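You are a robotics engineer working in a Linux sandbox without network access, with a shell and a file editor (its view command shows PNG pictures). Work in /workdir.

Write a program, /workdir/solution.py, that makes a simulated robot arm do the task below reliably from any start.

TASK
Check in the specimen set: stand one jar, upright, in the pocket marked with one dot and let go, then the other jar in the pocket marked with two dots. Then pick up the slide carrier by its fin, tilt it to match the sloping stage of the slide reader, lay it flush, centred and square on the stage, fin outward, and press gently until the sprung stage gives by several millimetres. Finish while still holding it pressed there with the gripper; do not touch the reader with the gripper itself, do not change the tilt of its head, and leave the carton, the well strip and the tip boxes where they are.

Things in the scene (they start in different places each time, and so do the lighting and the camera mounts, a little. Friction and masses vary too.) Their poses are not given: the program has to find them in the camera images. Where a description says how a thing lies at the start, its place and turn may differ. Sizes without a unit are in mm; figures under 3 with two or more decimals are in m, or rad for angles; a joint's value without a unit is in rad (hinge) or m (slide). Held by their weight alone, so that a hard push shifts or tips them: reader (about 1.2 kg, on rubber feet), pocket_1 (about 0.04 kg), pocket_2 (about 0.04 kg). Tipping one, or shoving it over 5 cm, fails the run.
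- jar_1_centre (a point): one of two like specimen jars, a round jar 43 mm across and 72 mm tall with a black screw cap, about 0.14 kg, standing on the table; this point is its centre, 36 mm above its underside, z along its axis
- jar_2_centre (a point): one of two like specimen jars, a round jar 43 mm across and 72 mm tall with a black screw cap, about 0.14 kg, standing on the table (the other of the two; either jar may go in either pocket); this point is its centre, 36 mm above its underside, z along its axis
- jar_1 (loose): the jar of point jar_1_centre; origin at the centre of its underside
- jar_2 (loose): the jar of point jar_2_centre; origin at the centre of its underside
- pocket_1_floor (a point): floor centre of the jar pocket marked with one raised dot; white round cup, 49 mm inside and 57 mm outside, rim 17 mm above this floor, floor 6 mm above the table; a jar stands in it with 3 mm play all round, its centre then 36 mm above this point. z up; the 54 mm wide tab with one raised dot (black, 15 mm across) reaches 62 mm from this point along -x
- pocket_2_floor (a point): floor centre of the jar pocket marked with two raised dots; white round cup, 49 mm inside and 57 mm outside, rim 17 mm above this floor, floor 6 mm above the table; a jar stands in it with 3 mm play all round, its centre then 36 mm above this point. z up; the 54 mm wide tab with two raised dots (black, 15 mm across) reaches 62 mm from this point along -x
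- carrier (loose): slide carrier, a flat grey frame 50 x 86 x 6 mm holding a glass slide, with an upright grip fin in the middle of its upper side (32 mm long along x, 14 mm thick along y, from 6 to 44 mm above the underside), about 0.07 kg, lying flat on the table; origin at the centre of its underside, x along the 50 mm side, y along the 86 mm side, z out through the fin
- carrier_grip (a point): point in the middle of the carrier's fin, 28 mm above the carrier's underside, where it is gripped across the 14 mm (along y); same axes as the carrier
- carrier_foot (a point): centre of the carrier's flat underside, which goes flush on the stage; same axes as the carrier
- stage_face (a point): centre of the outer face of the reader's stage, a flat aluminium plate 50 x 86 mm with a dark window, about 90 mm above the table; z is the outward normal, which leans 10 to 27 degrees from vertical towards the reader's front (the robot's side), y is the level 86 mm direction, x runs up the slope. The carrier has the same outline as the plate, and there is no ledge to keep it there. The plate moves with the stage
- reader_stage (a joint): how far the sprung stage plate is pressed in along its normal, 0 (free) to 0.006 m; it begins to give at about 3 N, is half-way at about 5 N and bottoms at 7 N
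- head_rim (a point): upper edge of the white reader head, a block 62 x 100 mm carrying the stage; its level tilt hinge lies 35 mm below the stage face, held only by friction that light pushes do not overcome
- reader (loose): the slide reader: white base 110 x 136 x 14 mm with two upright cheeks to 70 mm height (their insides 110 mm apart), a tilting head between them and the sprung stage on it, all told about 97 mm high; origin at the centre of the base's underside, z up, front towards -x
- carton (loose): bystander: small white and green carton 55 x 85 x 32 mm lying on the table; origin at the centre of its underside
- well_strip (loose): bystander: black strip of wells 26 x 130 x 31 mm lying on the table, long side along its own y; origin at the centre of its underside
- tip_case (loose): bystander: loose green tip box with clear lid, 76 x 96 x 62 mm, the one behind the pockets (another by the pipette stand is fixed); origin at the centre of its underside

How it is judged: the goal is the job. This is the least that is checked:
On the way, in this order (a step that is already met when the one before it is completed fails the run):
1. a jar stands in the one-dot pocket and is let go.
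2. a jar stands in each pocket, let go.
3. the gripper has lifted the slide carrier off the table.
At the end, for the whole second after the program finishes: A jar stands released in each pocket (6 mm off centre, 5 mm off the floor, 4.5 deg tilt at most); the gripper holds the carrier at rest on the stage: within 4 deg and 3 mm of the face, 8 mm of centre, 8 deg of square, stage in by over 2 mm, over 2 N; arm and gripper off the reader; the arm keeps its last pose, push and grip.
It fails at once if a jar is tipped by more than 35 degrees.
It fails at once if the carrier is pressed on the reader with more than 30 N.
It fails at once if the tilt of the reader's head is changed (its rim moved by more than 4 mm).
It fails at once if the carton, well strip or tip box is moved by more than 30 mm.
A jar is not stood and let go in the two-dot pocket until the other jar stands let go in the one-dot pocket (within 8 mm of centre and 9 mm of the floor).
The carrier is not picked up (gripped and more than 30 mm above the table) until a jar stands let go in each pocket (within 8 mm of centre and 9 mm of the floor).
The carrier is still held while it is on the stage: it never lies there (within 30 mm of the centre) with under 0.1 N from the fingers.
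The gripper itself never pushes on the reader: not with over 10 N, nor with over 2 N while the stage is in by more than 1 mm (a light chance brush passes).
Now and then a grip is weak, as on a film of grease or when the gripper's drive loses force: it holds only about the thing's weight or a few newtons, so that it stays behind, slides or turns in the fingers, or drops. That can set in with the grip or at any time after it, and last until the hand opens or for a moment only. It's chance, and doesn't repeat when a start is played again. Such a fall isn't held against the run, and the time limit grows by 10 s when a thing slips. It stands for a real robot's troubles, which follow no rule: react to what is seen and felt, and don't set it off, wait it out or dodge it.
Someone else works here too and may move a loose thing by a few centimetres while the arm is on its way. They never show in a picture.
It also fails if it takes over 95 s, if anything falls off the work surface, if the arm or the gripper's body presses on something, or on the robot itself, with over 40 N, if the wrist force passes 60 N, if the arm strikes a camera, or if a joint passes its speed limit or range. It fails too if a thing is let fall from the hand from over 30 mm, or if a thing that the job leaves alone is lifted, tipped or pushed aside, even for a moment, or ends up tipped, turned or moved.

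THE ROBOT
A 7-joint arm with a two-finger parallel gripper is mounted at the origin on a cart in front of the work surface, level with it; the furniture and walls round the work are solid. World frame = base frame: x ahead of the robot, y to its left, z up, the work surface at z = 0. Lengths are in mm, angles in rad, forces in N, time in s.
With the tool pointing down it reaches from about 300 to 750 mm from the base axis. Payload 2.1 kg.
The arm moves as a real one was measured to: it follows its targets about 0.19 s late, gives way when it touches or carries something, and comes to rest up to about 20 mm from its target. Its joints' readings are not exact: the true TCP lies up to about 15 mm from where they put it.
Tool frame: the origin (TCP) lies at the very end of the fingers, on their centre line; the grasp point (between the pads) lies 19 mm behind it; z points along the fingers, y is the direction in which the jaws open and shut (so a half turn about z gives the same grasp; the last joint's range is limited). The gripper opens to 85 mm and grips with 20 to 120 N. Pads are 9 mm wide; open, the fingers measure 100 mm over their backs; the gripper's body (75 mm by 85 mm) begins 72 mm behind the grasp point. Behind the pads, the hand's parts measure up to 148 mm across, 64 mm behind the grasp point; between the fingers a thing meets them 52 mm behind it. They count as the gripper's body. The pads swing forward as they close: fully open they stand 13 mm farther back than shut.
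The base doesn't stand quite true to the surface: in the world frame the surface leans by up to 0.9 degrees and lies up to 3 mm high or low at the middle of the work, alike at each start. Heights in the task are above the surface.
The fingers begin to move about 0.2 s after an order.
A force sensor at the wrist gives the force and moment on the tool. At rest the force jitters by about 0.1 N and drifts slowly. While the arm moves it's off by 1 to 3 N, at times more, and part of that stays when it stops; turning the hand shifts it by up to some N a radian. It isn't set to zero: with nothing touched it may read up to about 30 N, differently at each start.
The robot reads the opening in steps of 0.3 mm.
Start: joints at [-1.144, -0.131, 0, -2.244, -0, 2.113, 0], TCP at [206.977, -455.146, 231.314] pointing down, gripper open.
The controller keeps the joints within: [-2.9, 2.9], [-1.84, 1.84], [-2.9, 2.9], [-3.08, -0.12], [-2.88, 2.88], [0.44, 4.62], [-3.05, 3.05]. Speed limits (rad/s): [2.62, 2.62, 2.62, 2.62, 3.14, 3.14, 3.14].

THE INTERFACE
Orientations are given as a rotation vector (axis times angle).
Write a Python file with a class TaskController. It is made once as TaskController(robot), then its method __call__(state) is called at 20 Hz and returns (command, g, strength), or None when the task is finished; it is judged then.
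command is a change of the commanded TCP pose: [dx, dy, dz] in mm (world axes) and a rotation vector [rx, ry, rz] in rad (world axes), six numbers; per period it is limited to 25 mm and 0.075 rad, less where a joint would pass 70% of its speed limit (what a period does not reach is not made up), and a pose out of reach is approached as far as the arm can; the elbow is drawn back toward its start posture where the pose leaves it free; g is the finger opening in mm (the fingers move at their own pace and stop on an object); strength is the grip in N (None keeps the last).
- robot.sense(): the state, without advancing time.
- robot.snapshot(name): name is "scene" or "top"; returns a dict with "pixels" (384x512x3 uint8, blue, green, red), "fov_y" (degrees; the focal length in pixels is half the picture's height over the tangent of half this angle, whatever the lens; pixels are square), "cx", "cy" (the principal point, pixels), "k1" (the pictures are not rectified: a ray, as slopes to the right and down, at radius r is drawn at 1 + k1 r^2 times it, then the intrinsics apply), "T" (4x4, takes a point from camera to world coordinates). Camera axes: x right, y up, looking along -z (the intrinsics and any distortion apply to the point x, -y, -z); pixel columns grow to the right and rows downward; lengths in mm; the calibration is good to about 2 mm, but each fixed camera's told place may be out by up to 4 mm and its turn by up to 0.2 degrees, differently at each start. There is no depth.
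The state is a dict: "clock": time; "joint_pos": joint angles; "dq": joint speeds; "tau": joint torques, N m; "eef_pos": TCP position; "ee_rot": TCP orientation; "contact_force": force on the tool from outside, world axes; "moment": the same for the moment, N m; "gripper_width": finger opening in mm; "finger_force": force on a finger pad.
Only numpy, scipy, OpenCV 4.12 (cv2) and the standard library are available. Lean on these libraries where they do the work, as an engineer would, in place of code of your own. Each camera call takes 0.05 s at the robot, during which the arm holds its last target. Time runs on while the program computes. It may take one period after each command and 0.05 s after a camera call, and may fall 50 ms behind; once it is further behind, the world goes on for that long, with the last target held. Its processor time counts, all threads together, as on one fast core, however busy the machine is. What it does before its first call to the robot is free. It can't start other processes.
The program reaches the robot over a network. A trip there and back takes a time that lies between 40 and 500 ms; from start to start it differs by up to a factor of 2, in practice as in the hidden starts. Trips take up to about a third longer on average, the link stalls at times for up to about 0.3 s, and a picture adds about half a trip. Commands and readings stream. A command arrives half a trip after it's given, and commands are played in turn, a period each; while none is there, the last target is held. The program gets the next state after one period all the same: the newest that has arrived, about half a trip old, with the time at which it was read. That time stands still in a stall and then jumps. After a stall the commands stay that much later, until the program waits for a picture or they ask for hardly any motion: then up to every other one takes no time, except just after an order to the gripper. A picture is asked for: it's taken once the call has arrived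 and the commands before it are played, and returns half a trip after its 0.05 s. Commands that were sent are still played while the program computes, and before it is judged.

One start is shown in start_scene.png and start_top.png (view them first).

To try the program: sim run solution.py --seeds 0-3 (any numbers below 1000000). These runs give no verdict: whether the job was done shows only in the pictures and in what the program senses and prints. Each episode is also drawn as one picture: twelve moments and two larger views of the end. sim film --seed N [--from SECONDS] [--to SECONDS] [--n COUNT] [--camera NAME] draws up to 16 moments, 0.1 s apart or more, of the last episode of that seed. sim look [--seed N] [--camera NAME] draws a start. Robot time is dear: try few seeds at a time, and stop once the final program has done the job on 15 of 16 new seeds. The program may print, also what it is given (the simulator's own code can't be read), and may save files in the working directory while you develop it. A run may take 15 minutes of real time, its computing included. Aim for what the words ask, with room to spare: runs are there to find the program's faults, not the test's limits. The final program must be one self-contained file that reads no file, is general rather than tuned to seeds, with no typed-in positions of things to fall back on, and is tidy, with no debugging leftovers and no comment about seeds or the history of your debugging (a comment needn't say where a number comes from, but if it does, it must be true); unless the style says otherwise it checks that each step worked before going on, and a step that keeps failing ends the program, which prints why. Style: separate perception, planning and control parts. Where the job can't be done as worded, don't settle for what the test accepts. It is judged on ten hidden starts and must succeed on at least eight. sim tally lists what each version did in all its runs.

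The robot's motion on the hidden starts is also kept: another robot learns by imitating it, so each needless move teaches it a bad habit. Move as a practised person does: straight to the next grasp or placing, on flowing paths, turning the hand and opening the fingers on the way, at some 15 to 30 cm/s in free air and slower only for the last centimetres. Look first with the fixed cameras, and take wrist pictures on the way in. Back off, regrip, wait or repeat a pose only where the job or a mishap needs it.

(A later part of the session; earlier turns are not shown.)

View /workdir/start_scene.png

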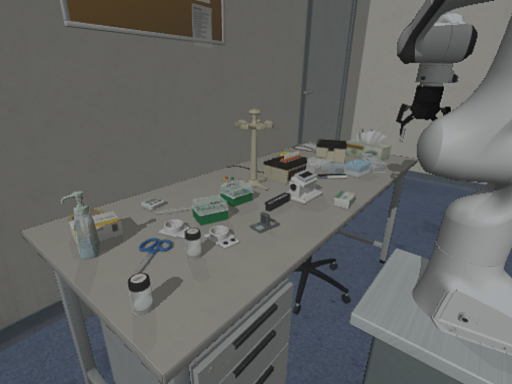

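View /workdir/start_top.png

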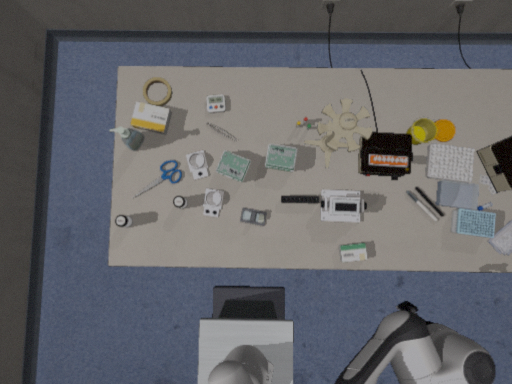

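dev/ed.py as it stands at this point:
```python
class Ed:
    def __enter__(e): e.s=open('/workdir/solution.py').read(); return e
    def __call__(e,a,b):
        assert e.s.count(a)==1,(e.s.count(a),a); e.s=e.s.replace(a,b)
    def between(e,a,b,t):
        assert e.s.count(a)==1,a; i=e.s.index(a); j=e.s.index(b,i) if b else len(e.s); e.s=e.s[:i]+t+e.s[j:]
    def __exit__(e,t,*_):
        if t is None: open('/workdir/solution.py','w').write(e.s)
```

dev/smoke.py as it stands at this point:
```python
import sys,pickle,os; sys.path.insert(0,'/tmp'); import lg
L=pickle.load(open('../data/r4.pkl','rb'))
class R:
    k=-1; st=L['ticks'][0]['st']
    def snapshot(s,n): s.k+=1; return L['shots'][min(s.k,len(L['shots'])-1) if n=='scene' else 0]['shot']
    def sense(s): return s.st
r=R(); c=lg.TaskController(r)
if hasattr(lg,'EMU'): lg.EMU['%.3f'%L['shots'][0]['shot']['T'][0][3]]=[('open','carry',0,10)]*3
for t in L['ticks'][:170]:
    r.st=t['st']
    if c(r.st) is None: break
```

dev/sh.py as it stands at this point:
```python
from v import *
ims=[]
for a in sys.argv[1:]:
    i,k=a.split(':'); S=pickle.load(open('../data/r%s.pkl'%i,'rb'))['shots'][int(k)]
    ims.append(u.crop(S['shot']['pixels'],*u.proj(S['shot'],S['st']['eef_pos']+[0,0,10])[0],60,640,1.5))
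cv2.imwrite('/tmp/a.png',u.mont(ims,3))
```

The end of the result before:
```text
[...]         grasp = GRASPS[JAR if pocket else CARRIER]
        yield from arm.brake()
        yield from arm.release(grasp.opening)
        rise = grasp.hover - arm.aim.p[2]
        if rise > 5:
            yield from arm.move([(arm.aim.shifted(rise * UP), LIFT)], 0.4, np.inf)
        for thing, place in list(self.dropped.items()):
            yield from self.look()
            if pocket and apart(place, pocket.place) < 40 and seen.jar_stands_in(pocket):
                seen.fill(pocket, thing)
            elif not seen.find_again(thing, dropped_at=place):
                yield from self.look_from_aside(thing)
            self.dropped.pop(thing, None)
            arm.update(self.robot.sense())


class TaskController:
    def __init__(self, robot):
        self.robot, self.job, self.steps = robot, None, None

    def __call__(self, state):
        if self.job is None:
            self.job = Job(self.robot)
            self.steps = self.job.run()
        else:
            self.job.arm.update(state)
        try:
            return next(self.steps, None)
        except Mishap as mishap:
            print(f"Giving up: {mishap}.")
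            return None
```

```bash
cd /workdir/dev; export OMP_NUM_THREADS=1 OPENBLAS_NUM_THREADS=1
python - <<'E'
from ed import Ed
with Ed() as r:
    r('''            return np.transpose([residual(change + d) - residual(change - d) for d in np.eye(3)]) / 2
''','''            return np.array([residual(change + d) - residual(change - d) for d in np.eye(3)]).T / 2
''')
    r('''        noise = (2 * np.linalg.inv(fit.information + prior) + np.outer(smear, smear)
                 + np.outer(ray, ray) + np.diag(np.array([0.35, 0.35, 0.35, 0.006, 0.006, 0.01])**2))
''','''        floor = np.array([0.35, 0.35, 0.35, 0.006, 0.006, 0.01])
        noise = (2 * np.linalg.inv(fit.information + prior) + np.outer(smear, smear)
                 + np.outer(ray, ray) + np.diag(floor**2))
''')
    r('"""Just after touching down: where the load is borne, level with and relative to `centre`."""','"""Just after touching down: where the load is borne, in plan from its foot\'s `centre`."""')
    r('''    def pick(self, thing):
''','''    def pick(self, thing):
        """Go above a thing, see whether it has been moved, and grip it."""
''')
    r('''    def stand_jar(self, pocket):
''','''    def stand_jar(self, pocket):
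        """Lower the held jar into the pocket, and let go only once its floor bears the jar."""
''')
    r('''    def press_carrier(self):
''','''    def press_carrier(self):
        """Lay the held carrier on the stage along its normal, and press until the stage gives."""
''')
    r('''    def check_pockets(self):
''','''    def check_pockets(self):
        """Make sure that the last picture shows each placed jar standing in its pocket."""
''')
    r('''        if short - (arm.pose.p - goal.p) @ normal < self.STAGE_GIVE:
            raise Mishap("the stage does not give")
''','''        given = short - (arm.pose.p - goal.p) @ normal
        if given < self.STAGE_GIVE:
            raise Mishap("the stage does not give")
        print(f"Done: the stage gave {given:.1f} mm under {arm.force @ normal:.1f} N.")
''')
E
awk 'length>100{print FNR": "$0}' ../solution.py; cat ../solution.py tail.py > /tmp/lg.py
python smoke.py | grep -A12 Traceback || (cd ..; sim run solution.py --seeds 100-105 | tee -a dev/final.log)
```

```text
seed 100: ran (30.8 s, 0.81 s of it while the program computed)
  peaks (forces smoothed over 0.04 s; joint_speed as a share of its limit): {'wrist_N': 8.02, 'joint_speed': 0.43}
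  printed:
    Done: the stage gave 4.5 mm under 5.6 N.
seed 101: ran (35.88 s, 0.68 s of it while the program computed)
  peaks (forces smoothed over 0.04 s; joint_speed as a share of its limit): {'wrist_N': 6.24, 'joint_speed': 0.41}
  printed:
    Trying again: the grip lost its force.
    Done: the stage gave 5.5 mm under 5.9 N.
seed 102: ran (31.37 s, 0.75 s of it while the program computed)
  peaks (forces smoothed over 0.04 s; joint_speed as a share of its limit): {'wrist_N': 7.23, 'joint_speed': 0.52}; upsets: ['jar_1 was moved 26 mm at 4.1 s']
  printed:
    Done: the stage gave 5.5 mm under 5.8 N.
seed 103: ran (29.93 s, 0.77 s of it while the program computed)
  peaks (forces smoothed over 0.04 s; joint_speed as a share of its limit): {'wrist_N': 8.14, 'joint_speed': 0.38}; upsets: ['jar_1 was moved 18 mm at 4.0 s']
  printed:
    Done: the stage gave 5.5 mm under 5.8 N.
seed 104: ran (31.62 s, 0.61 s of it while the program computed)
  peaks (forces smoothed over 0.04 s; joint_speed as a share of its limit): {'wrist_N': 6.82, 'joint_speed': 0.53}
  printed:
    Done: the stage gave 5.4 mm under 5.9 N.
seed 105: ran (30.47 s, 0.74 s of it while the program computed)
  peaks (forces smoothed over 0.04 s; joint_speed as a share of its limit): {'wrist_N': 8.46, 'joint_speed': 0.48}; upsets: ['jar_1 was moved 29 mm at 4.1 s']
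  printed:
    Done: the stage gave 4.7 mm under 5.6 N.
seed 100 drawn, picture: /workdir/pics/film_87_100.png
seed 101 drawn, picture: /workdir/pics/film_87_101.png
seed 102 drawn, picture: /workdir/pics/film_87_102.png
seed 103 drawn, picture: /workdir/pics/film_87_103.png
seed 104 drawn, picture: /workdir/pics/film_87_104.png
seed 105 drawn, picture: /workdir/pics/film_87_105.png
6 run
```

```bash
cd /workdir/dev; cat > ends.py <<'E'
import sys,glob,cv2,u,numpy as np,os
o=[]
for i in eval(sys.argv[1]):
    im=cv2.imread(max(glob.glob('../pics/film_*_%d.png'%i),key=os.path.getmtime))
    a=cv2.resize(im[830:1010,790:1060],None,fx=2.4,fy=2.4,interpolation=cv2.INTER_CUBIC); b=cv2.resize(im[820:970,190:460],None,fx=2.4,fy=2.4,interpolation=cv2.INTER_CUBIC)
    c=np.vstack([a,b]); cv2.putText(c,str(i),(8,30),0,1,(0,255,255),2); o.append(c)
while len(o)%3: o.append(o[0]*0)
cv2.imwrite('/tmp/a.png',np.vstack([np.hstack(o[k:k+3]) for k in range(0,len(o),3)]))
E
python ends.py "range(100,106)"
```

View /tmp/a.png

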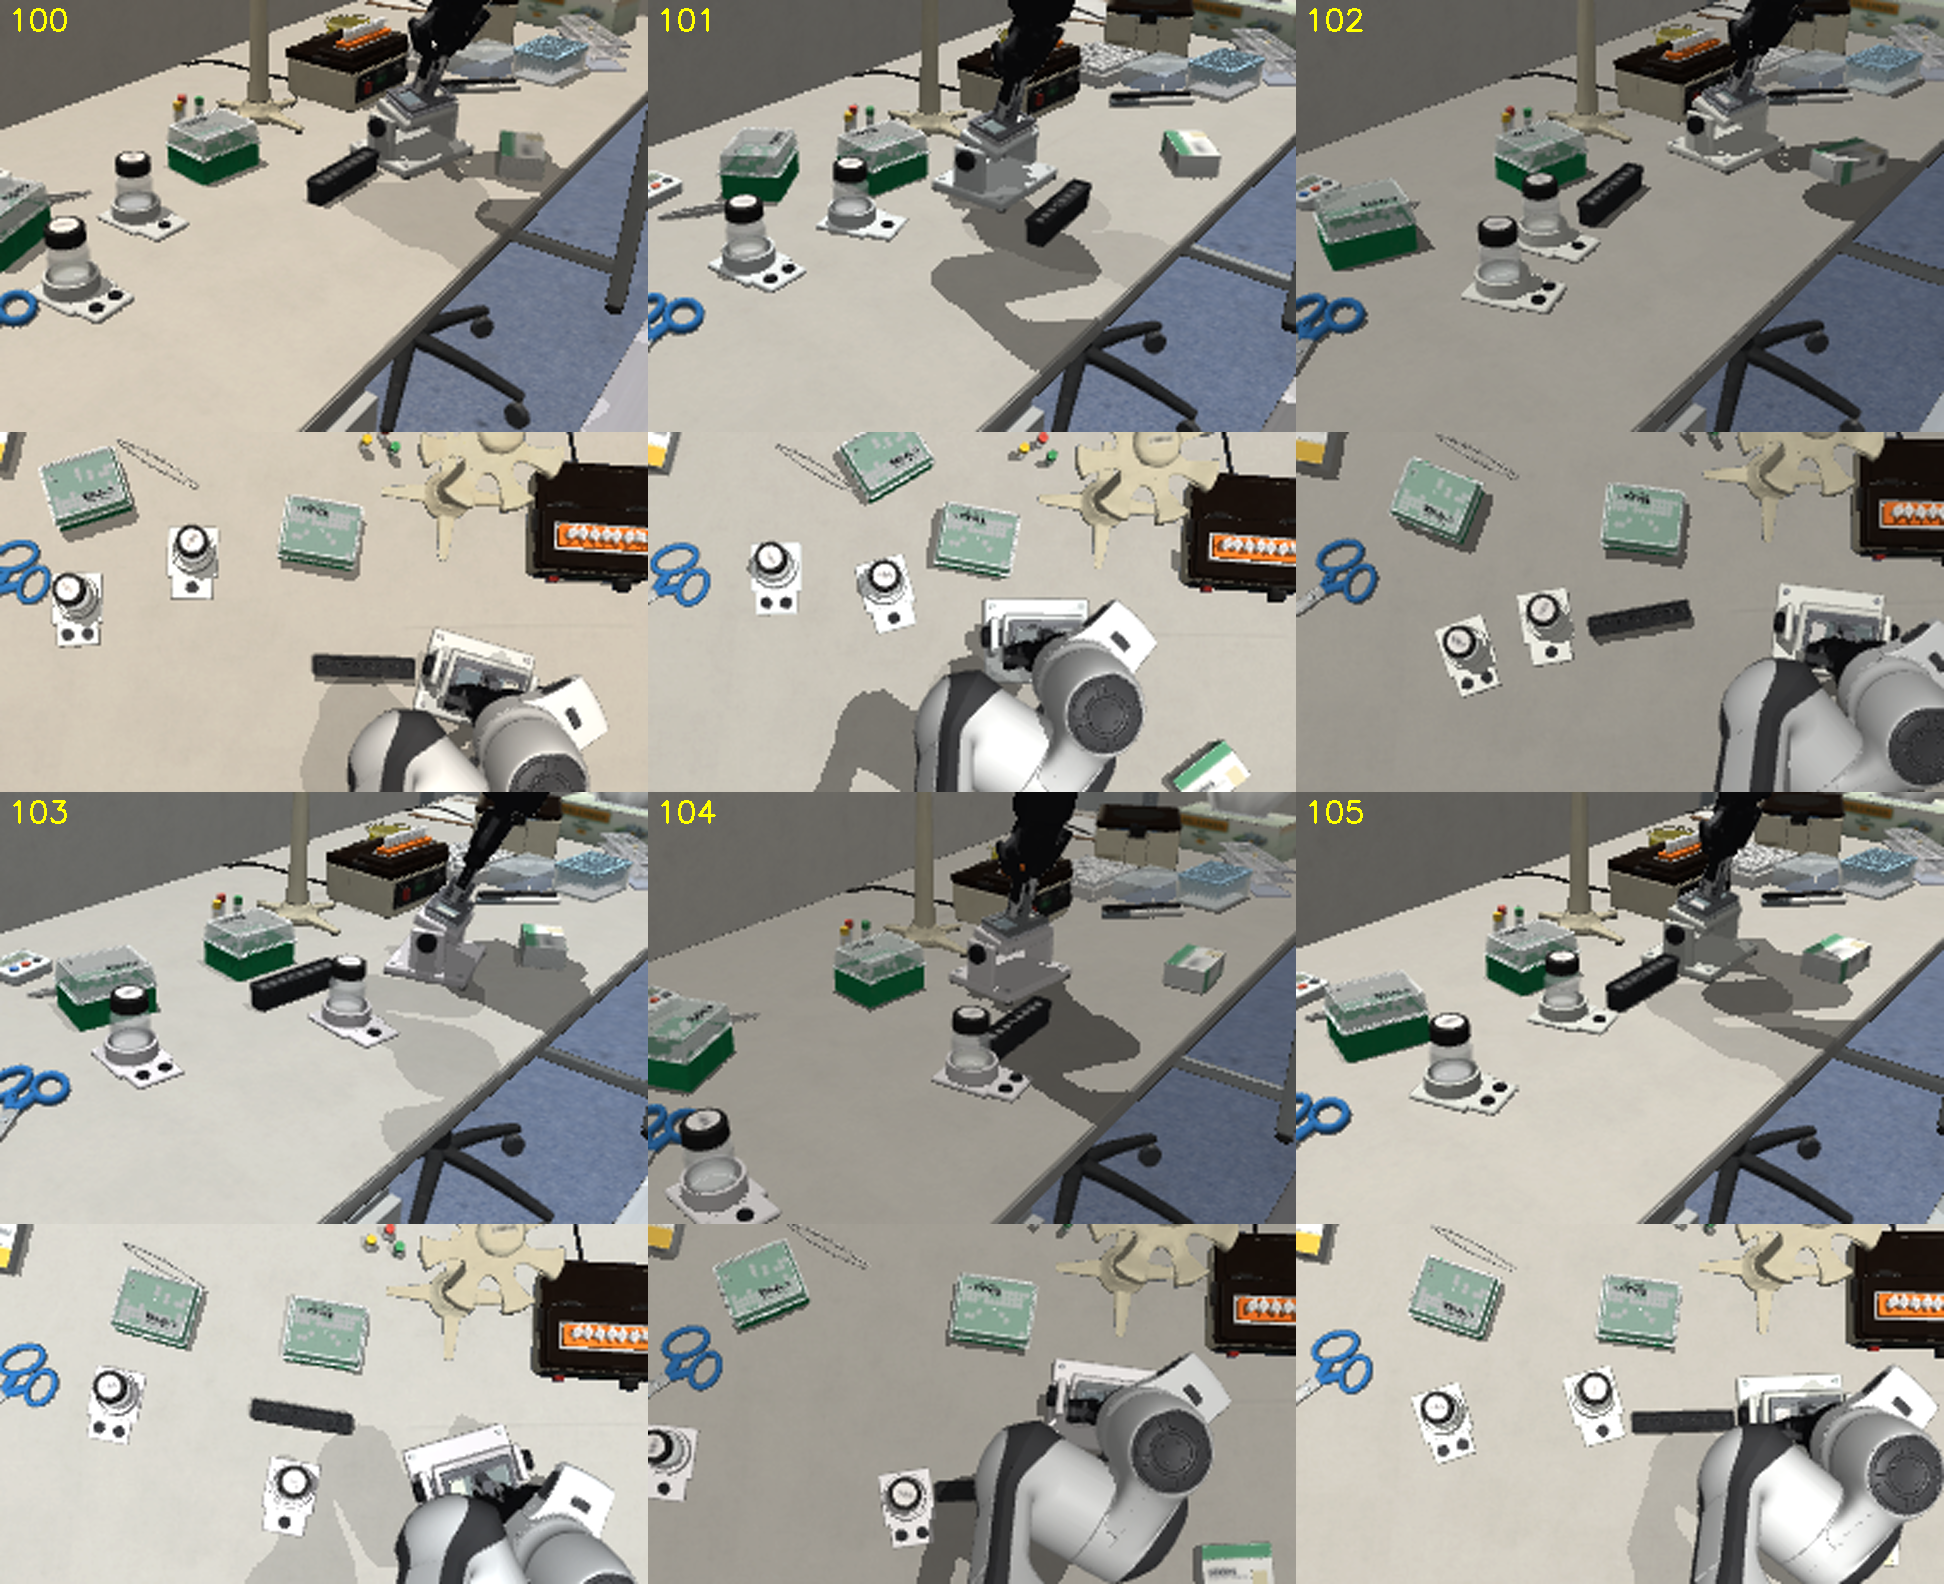

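```bash
cd /workdir; sim run solution.py --seeds 106-110 | tee -a dev/final.log | grep -v drawn; [ $(grep -c "Done:" dev/final.log) -eq 11 ] && sim run solution.py --seeds 111-115 | tee -a dev/final.log | grep -v drawn; sim tally | tail -5
```

```text
seed 106: ran (30.28 s, 0.71 s of it while the program computed)
  peaks (forces smoothed over 0.04 s; joint_speed as a share of its limit): {'wrist_N': 6.85, 'joint_speed': 0.62}
  printed:
    Done: the stage gave 5.2 mm under 5.9 N.
seed 107: ran (29.84 s, 0.77 s of it while the program computed)
  peaks (forces smoothed over 0.04 s; joint_speed as a share of its limit): {'wrist_N': 6.87, 'joint_speed': 0.34}
  printed:
    Done: the stage gave 5.6 mm under 5.9 N.
seed 108: ran (30.37 s, 0.82 s of it while the program computed)
  peaks (forces smoothed over 0.04 s; joint_speed as a share of its limit): {'wrist_N': 7.21, 'joint_speed': 0.27}; upsets: ['jar_1 was moved 27 mm at 3.8 s']
  printed:
    Done: the stage gave 5.3 mm under 5.8 N.
seed 109: ran (31.52 s, 0.83 s of it while the program computed)
  peaks (forces smoothed over 0.04 s; joint_speed as a share of its limit): {'wrist_N': 6.05, 'joint_speed': 0.49}
  printed:
    Done: the stage gave 4.3 mm under 5.8 N.
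seed 110: ran (30.8 s, 0.75 s of it while the program computed)
  peaks (forces smoothed over 0.04 s; joint_speed as a share of its limit): {'wrist_N': 7.27, 'joint_speed': 0.58}
  printed:
    Done: the stage gave 5.5 mm under 6.5 N.
5 run
seed 111: ran (31.84 s, 0.83 s of it while the program computed)
  peaks (forces smoothed over 0.04 s; joint_speed as a share of its limit): {'wrist_N': 6.79, 'joint_speed': 0.31}
  printed:
    Done: the stage gave 4.8 mm under 6.0 N.
seed 112: ran (32.7 s, 0.82 s of it while the program computed)
  peaks (forces smoothed over 0.04 s; joint_speed as a share of its limit): {'wrist_N': 8.75, 'joint_speed': 0.47}
  printed:
    Done: the stage gave 6.0 mm under 6.3 N.
seed 113: ran (33.28 s, 0.79 s of it while the program computed)
  peaks (forces smoothed over 0.04 s; joint_speed as a share of its limit): {'wrist_N': 7.21, 'joint_speed': 0.42}
  printed:
    Trying again: the grip lost its force.
    Done: the stage gave 4.8 mm under 5.9 N.
seed 114: ran (31.42 s, 0.83 s of it while the program computed)
  peaks (forces smoothed over 0.04 s; joint_speed as a share of its limit): {'wrist_N': 5.93, 'joint_speed': 0.54}
  printed:
    Done: the stage gave 4.4 mm under 5.7 N.
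seed 115: ran (32.69 s, 0.9 s of it while the program computed)
  peaks (forces smoothed over 0.04 s; joint_speed as a share of its limit): {'wrist_N': 6.19, 'joint_speed': 0.53}
  printed:
    Done: the stage gave 5.4 mm under 6.1 N.
5 run
version 9, dev/logged.py: 7 runs, on seeds 4-10; peak wrist force 9 N, highest fall 0 mm, largest shift of a thing to be left alone 0 mm
version 10, dev/logged.py: 4 runs, on seeds 12-15; peak wrist force 16 N, highest fall 72 mm, largest shift of a thing to be left alone 1 mm
version 11, dev/logged.py: 3 runs, on seeds 16-18; peak wrist force 14 N, highest fall 45 mm, largest shift of a thing to be left alone 0 mm
version 12, dev/logged.py: 3 runs, on seeds 16-18; peak wrist force 8 N, highest fall 102 mm, largest shift of a thing to be left alone 0 mm
version 13, solution.py as it stands: 16 runs, on seeds 100-115; peak wrist force 9 N, highest fall 0 mm, largest shift of a thing to be left alone 0 mm
```

```bash
cd /workdir/dev; python ends.py "range(106,112)"; cp /tmp/a.png /tmp/b.png; python ends.py "range(112,116)"; grep -n -i -E "seed|debug|dbg|open\(|pickle" ../solution.py
```

View /tmp/b.png

View /tmp/a.png

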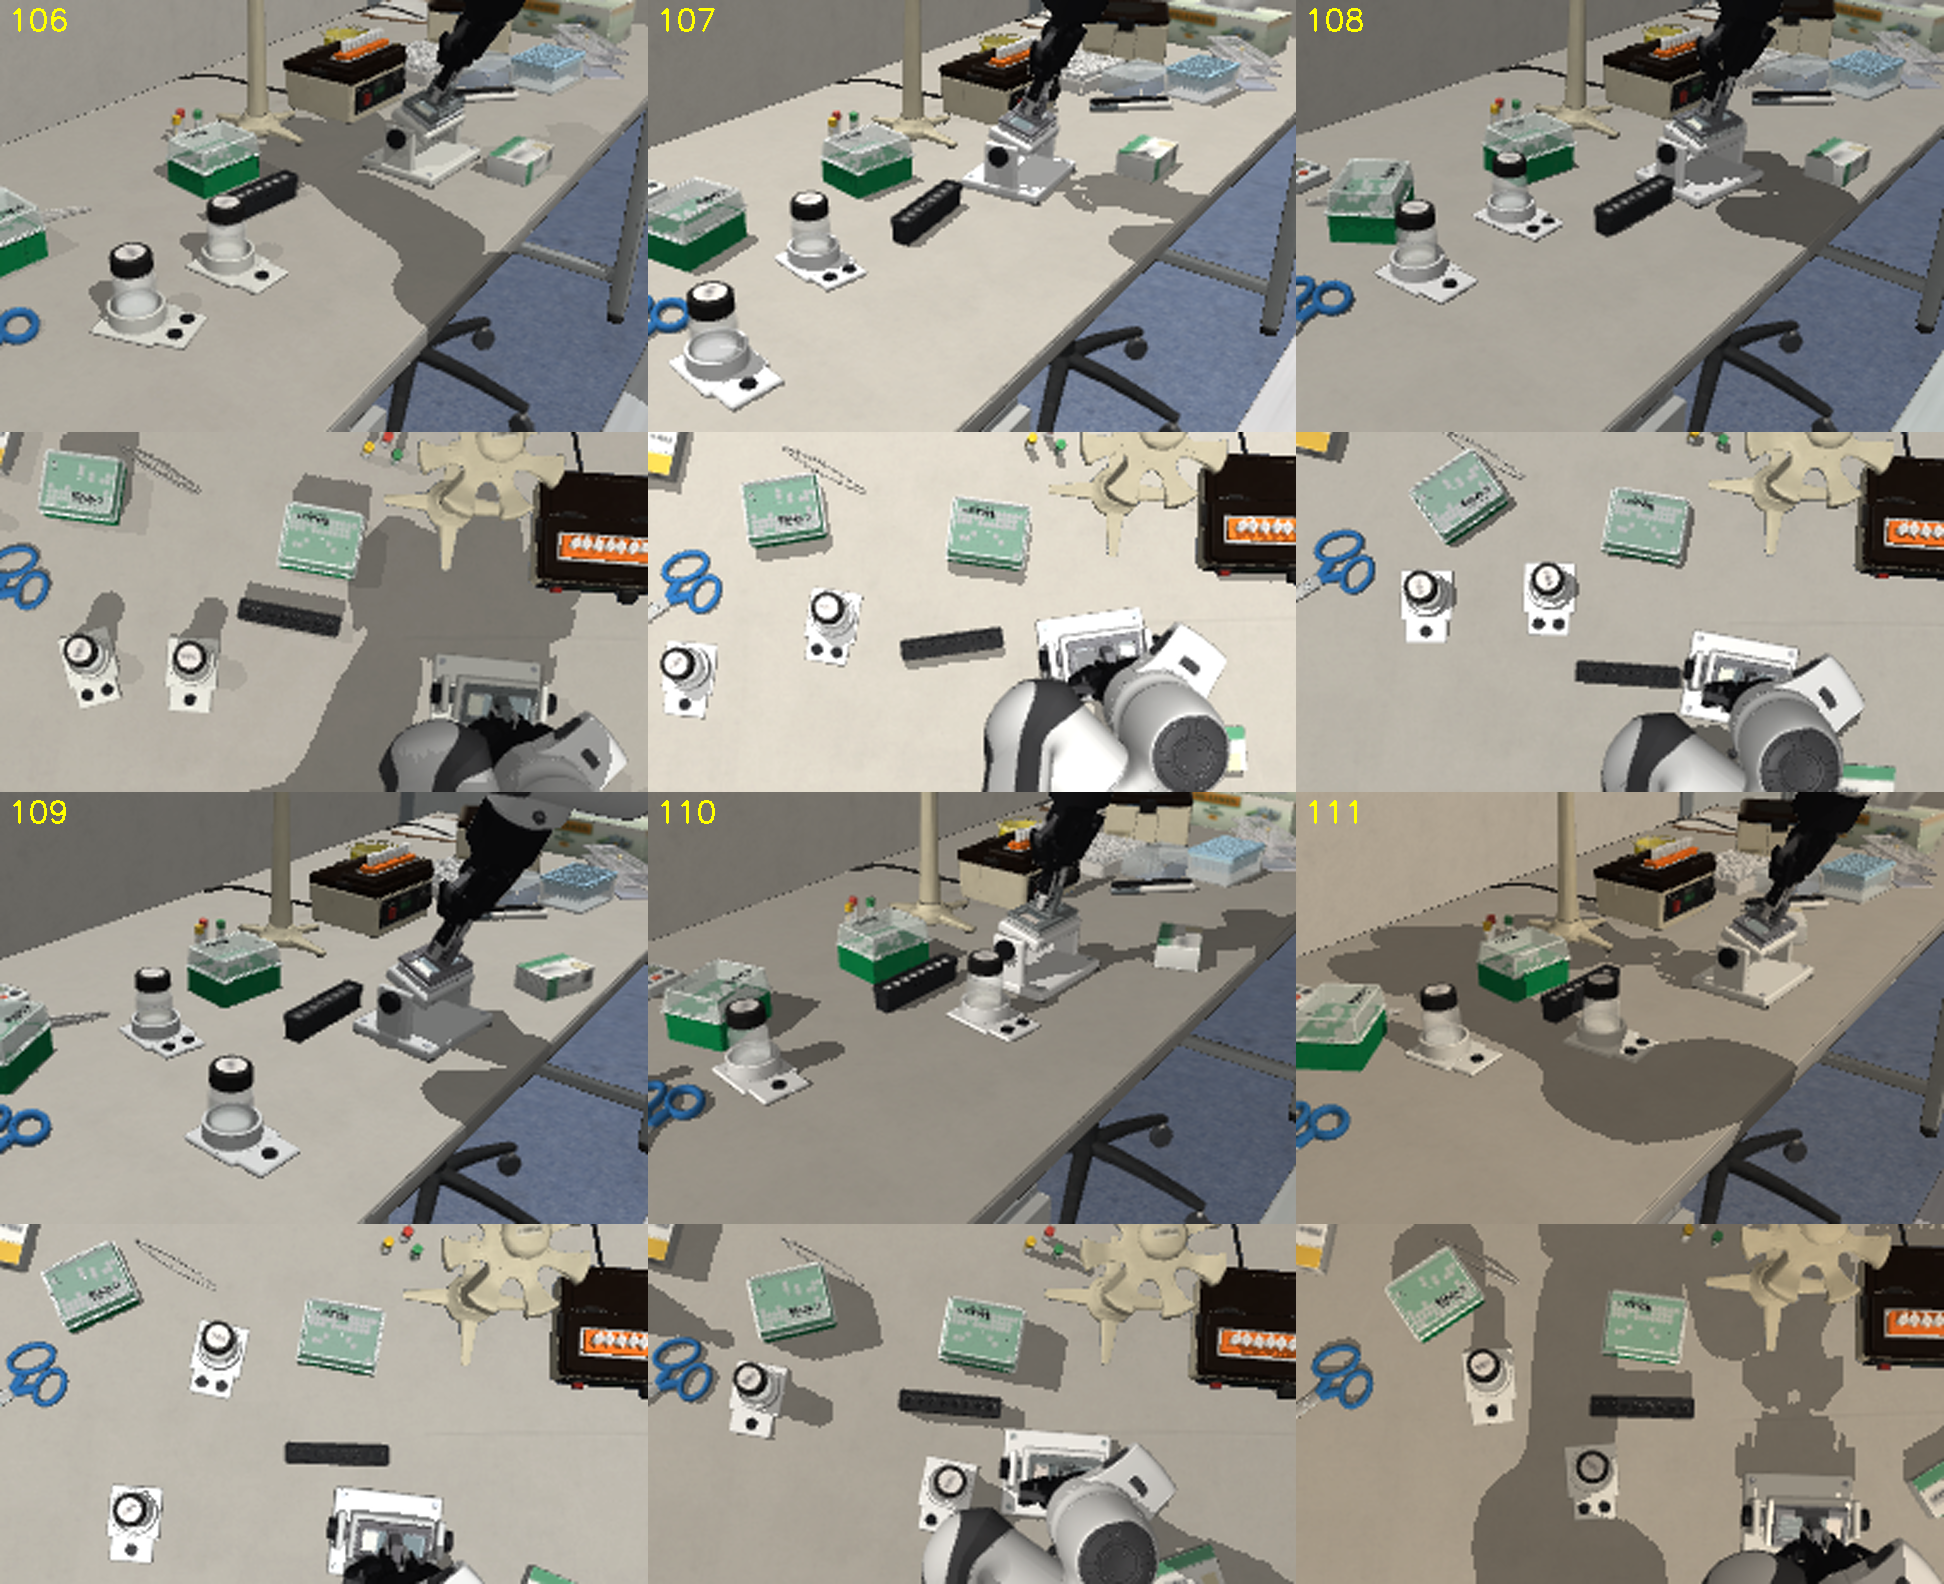

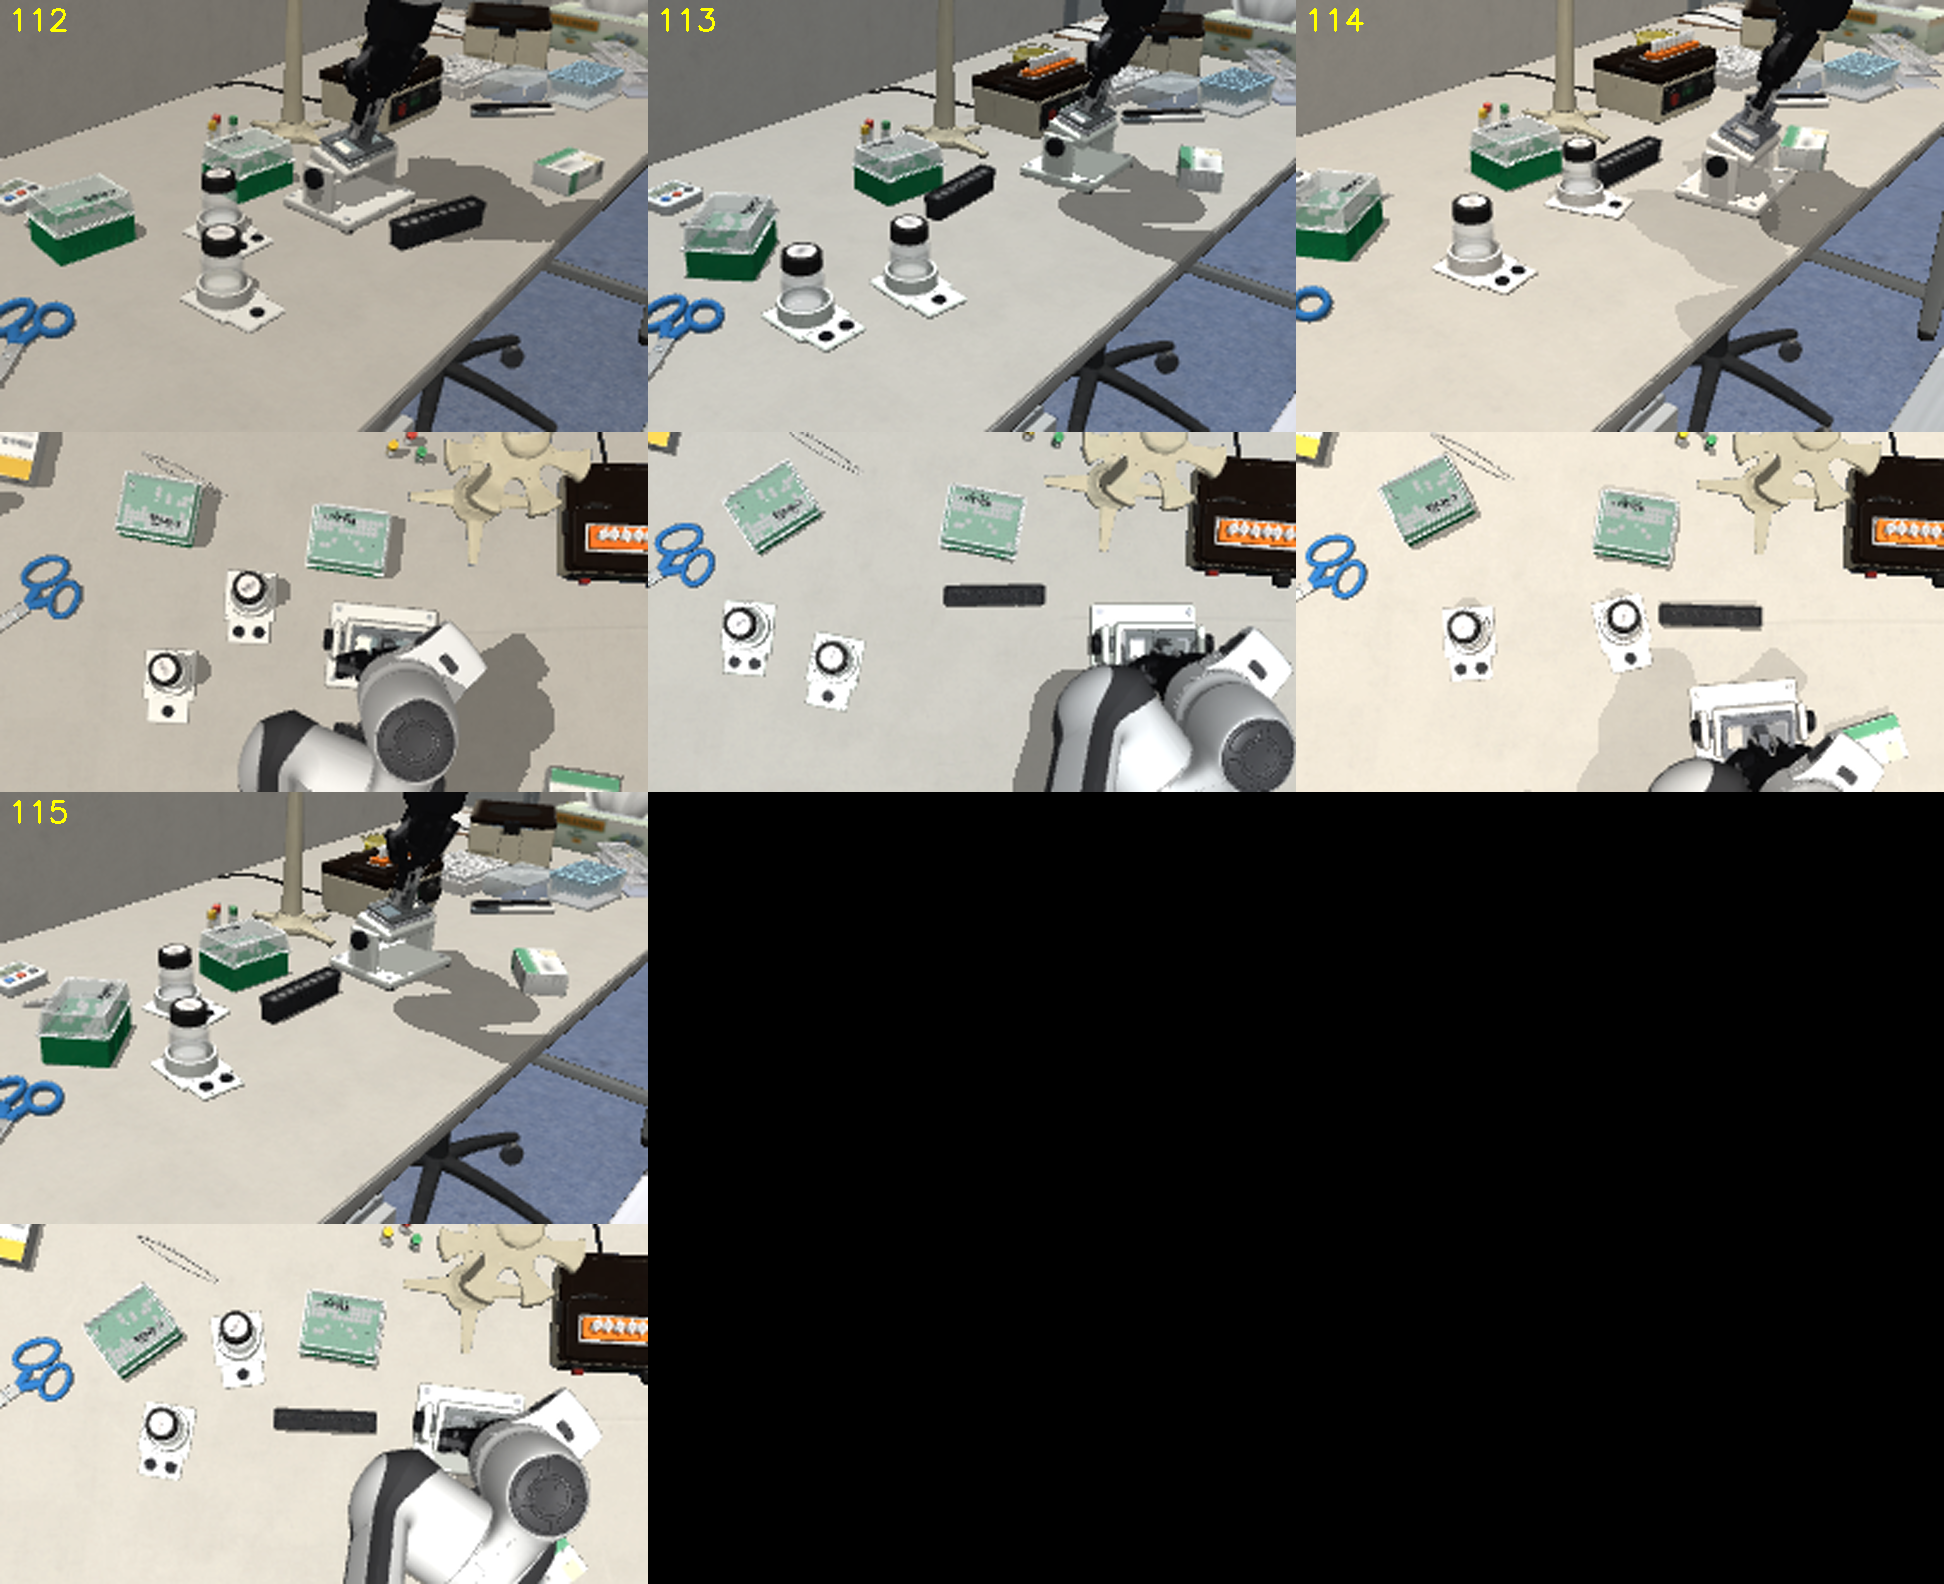

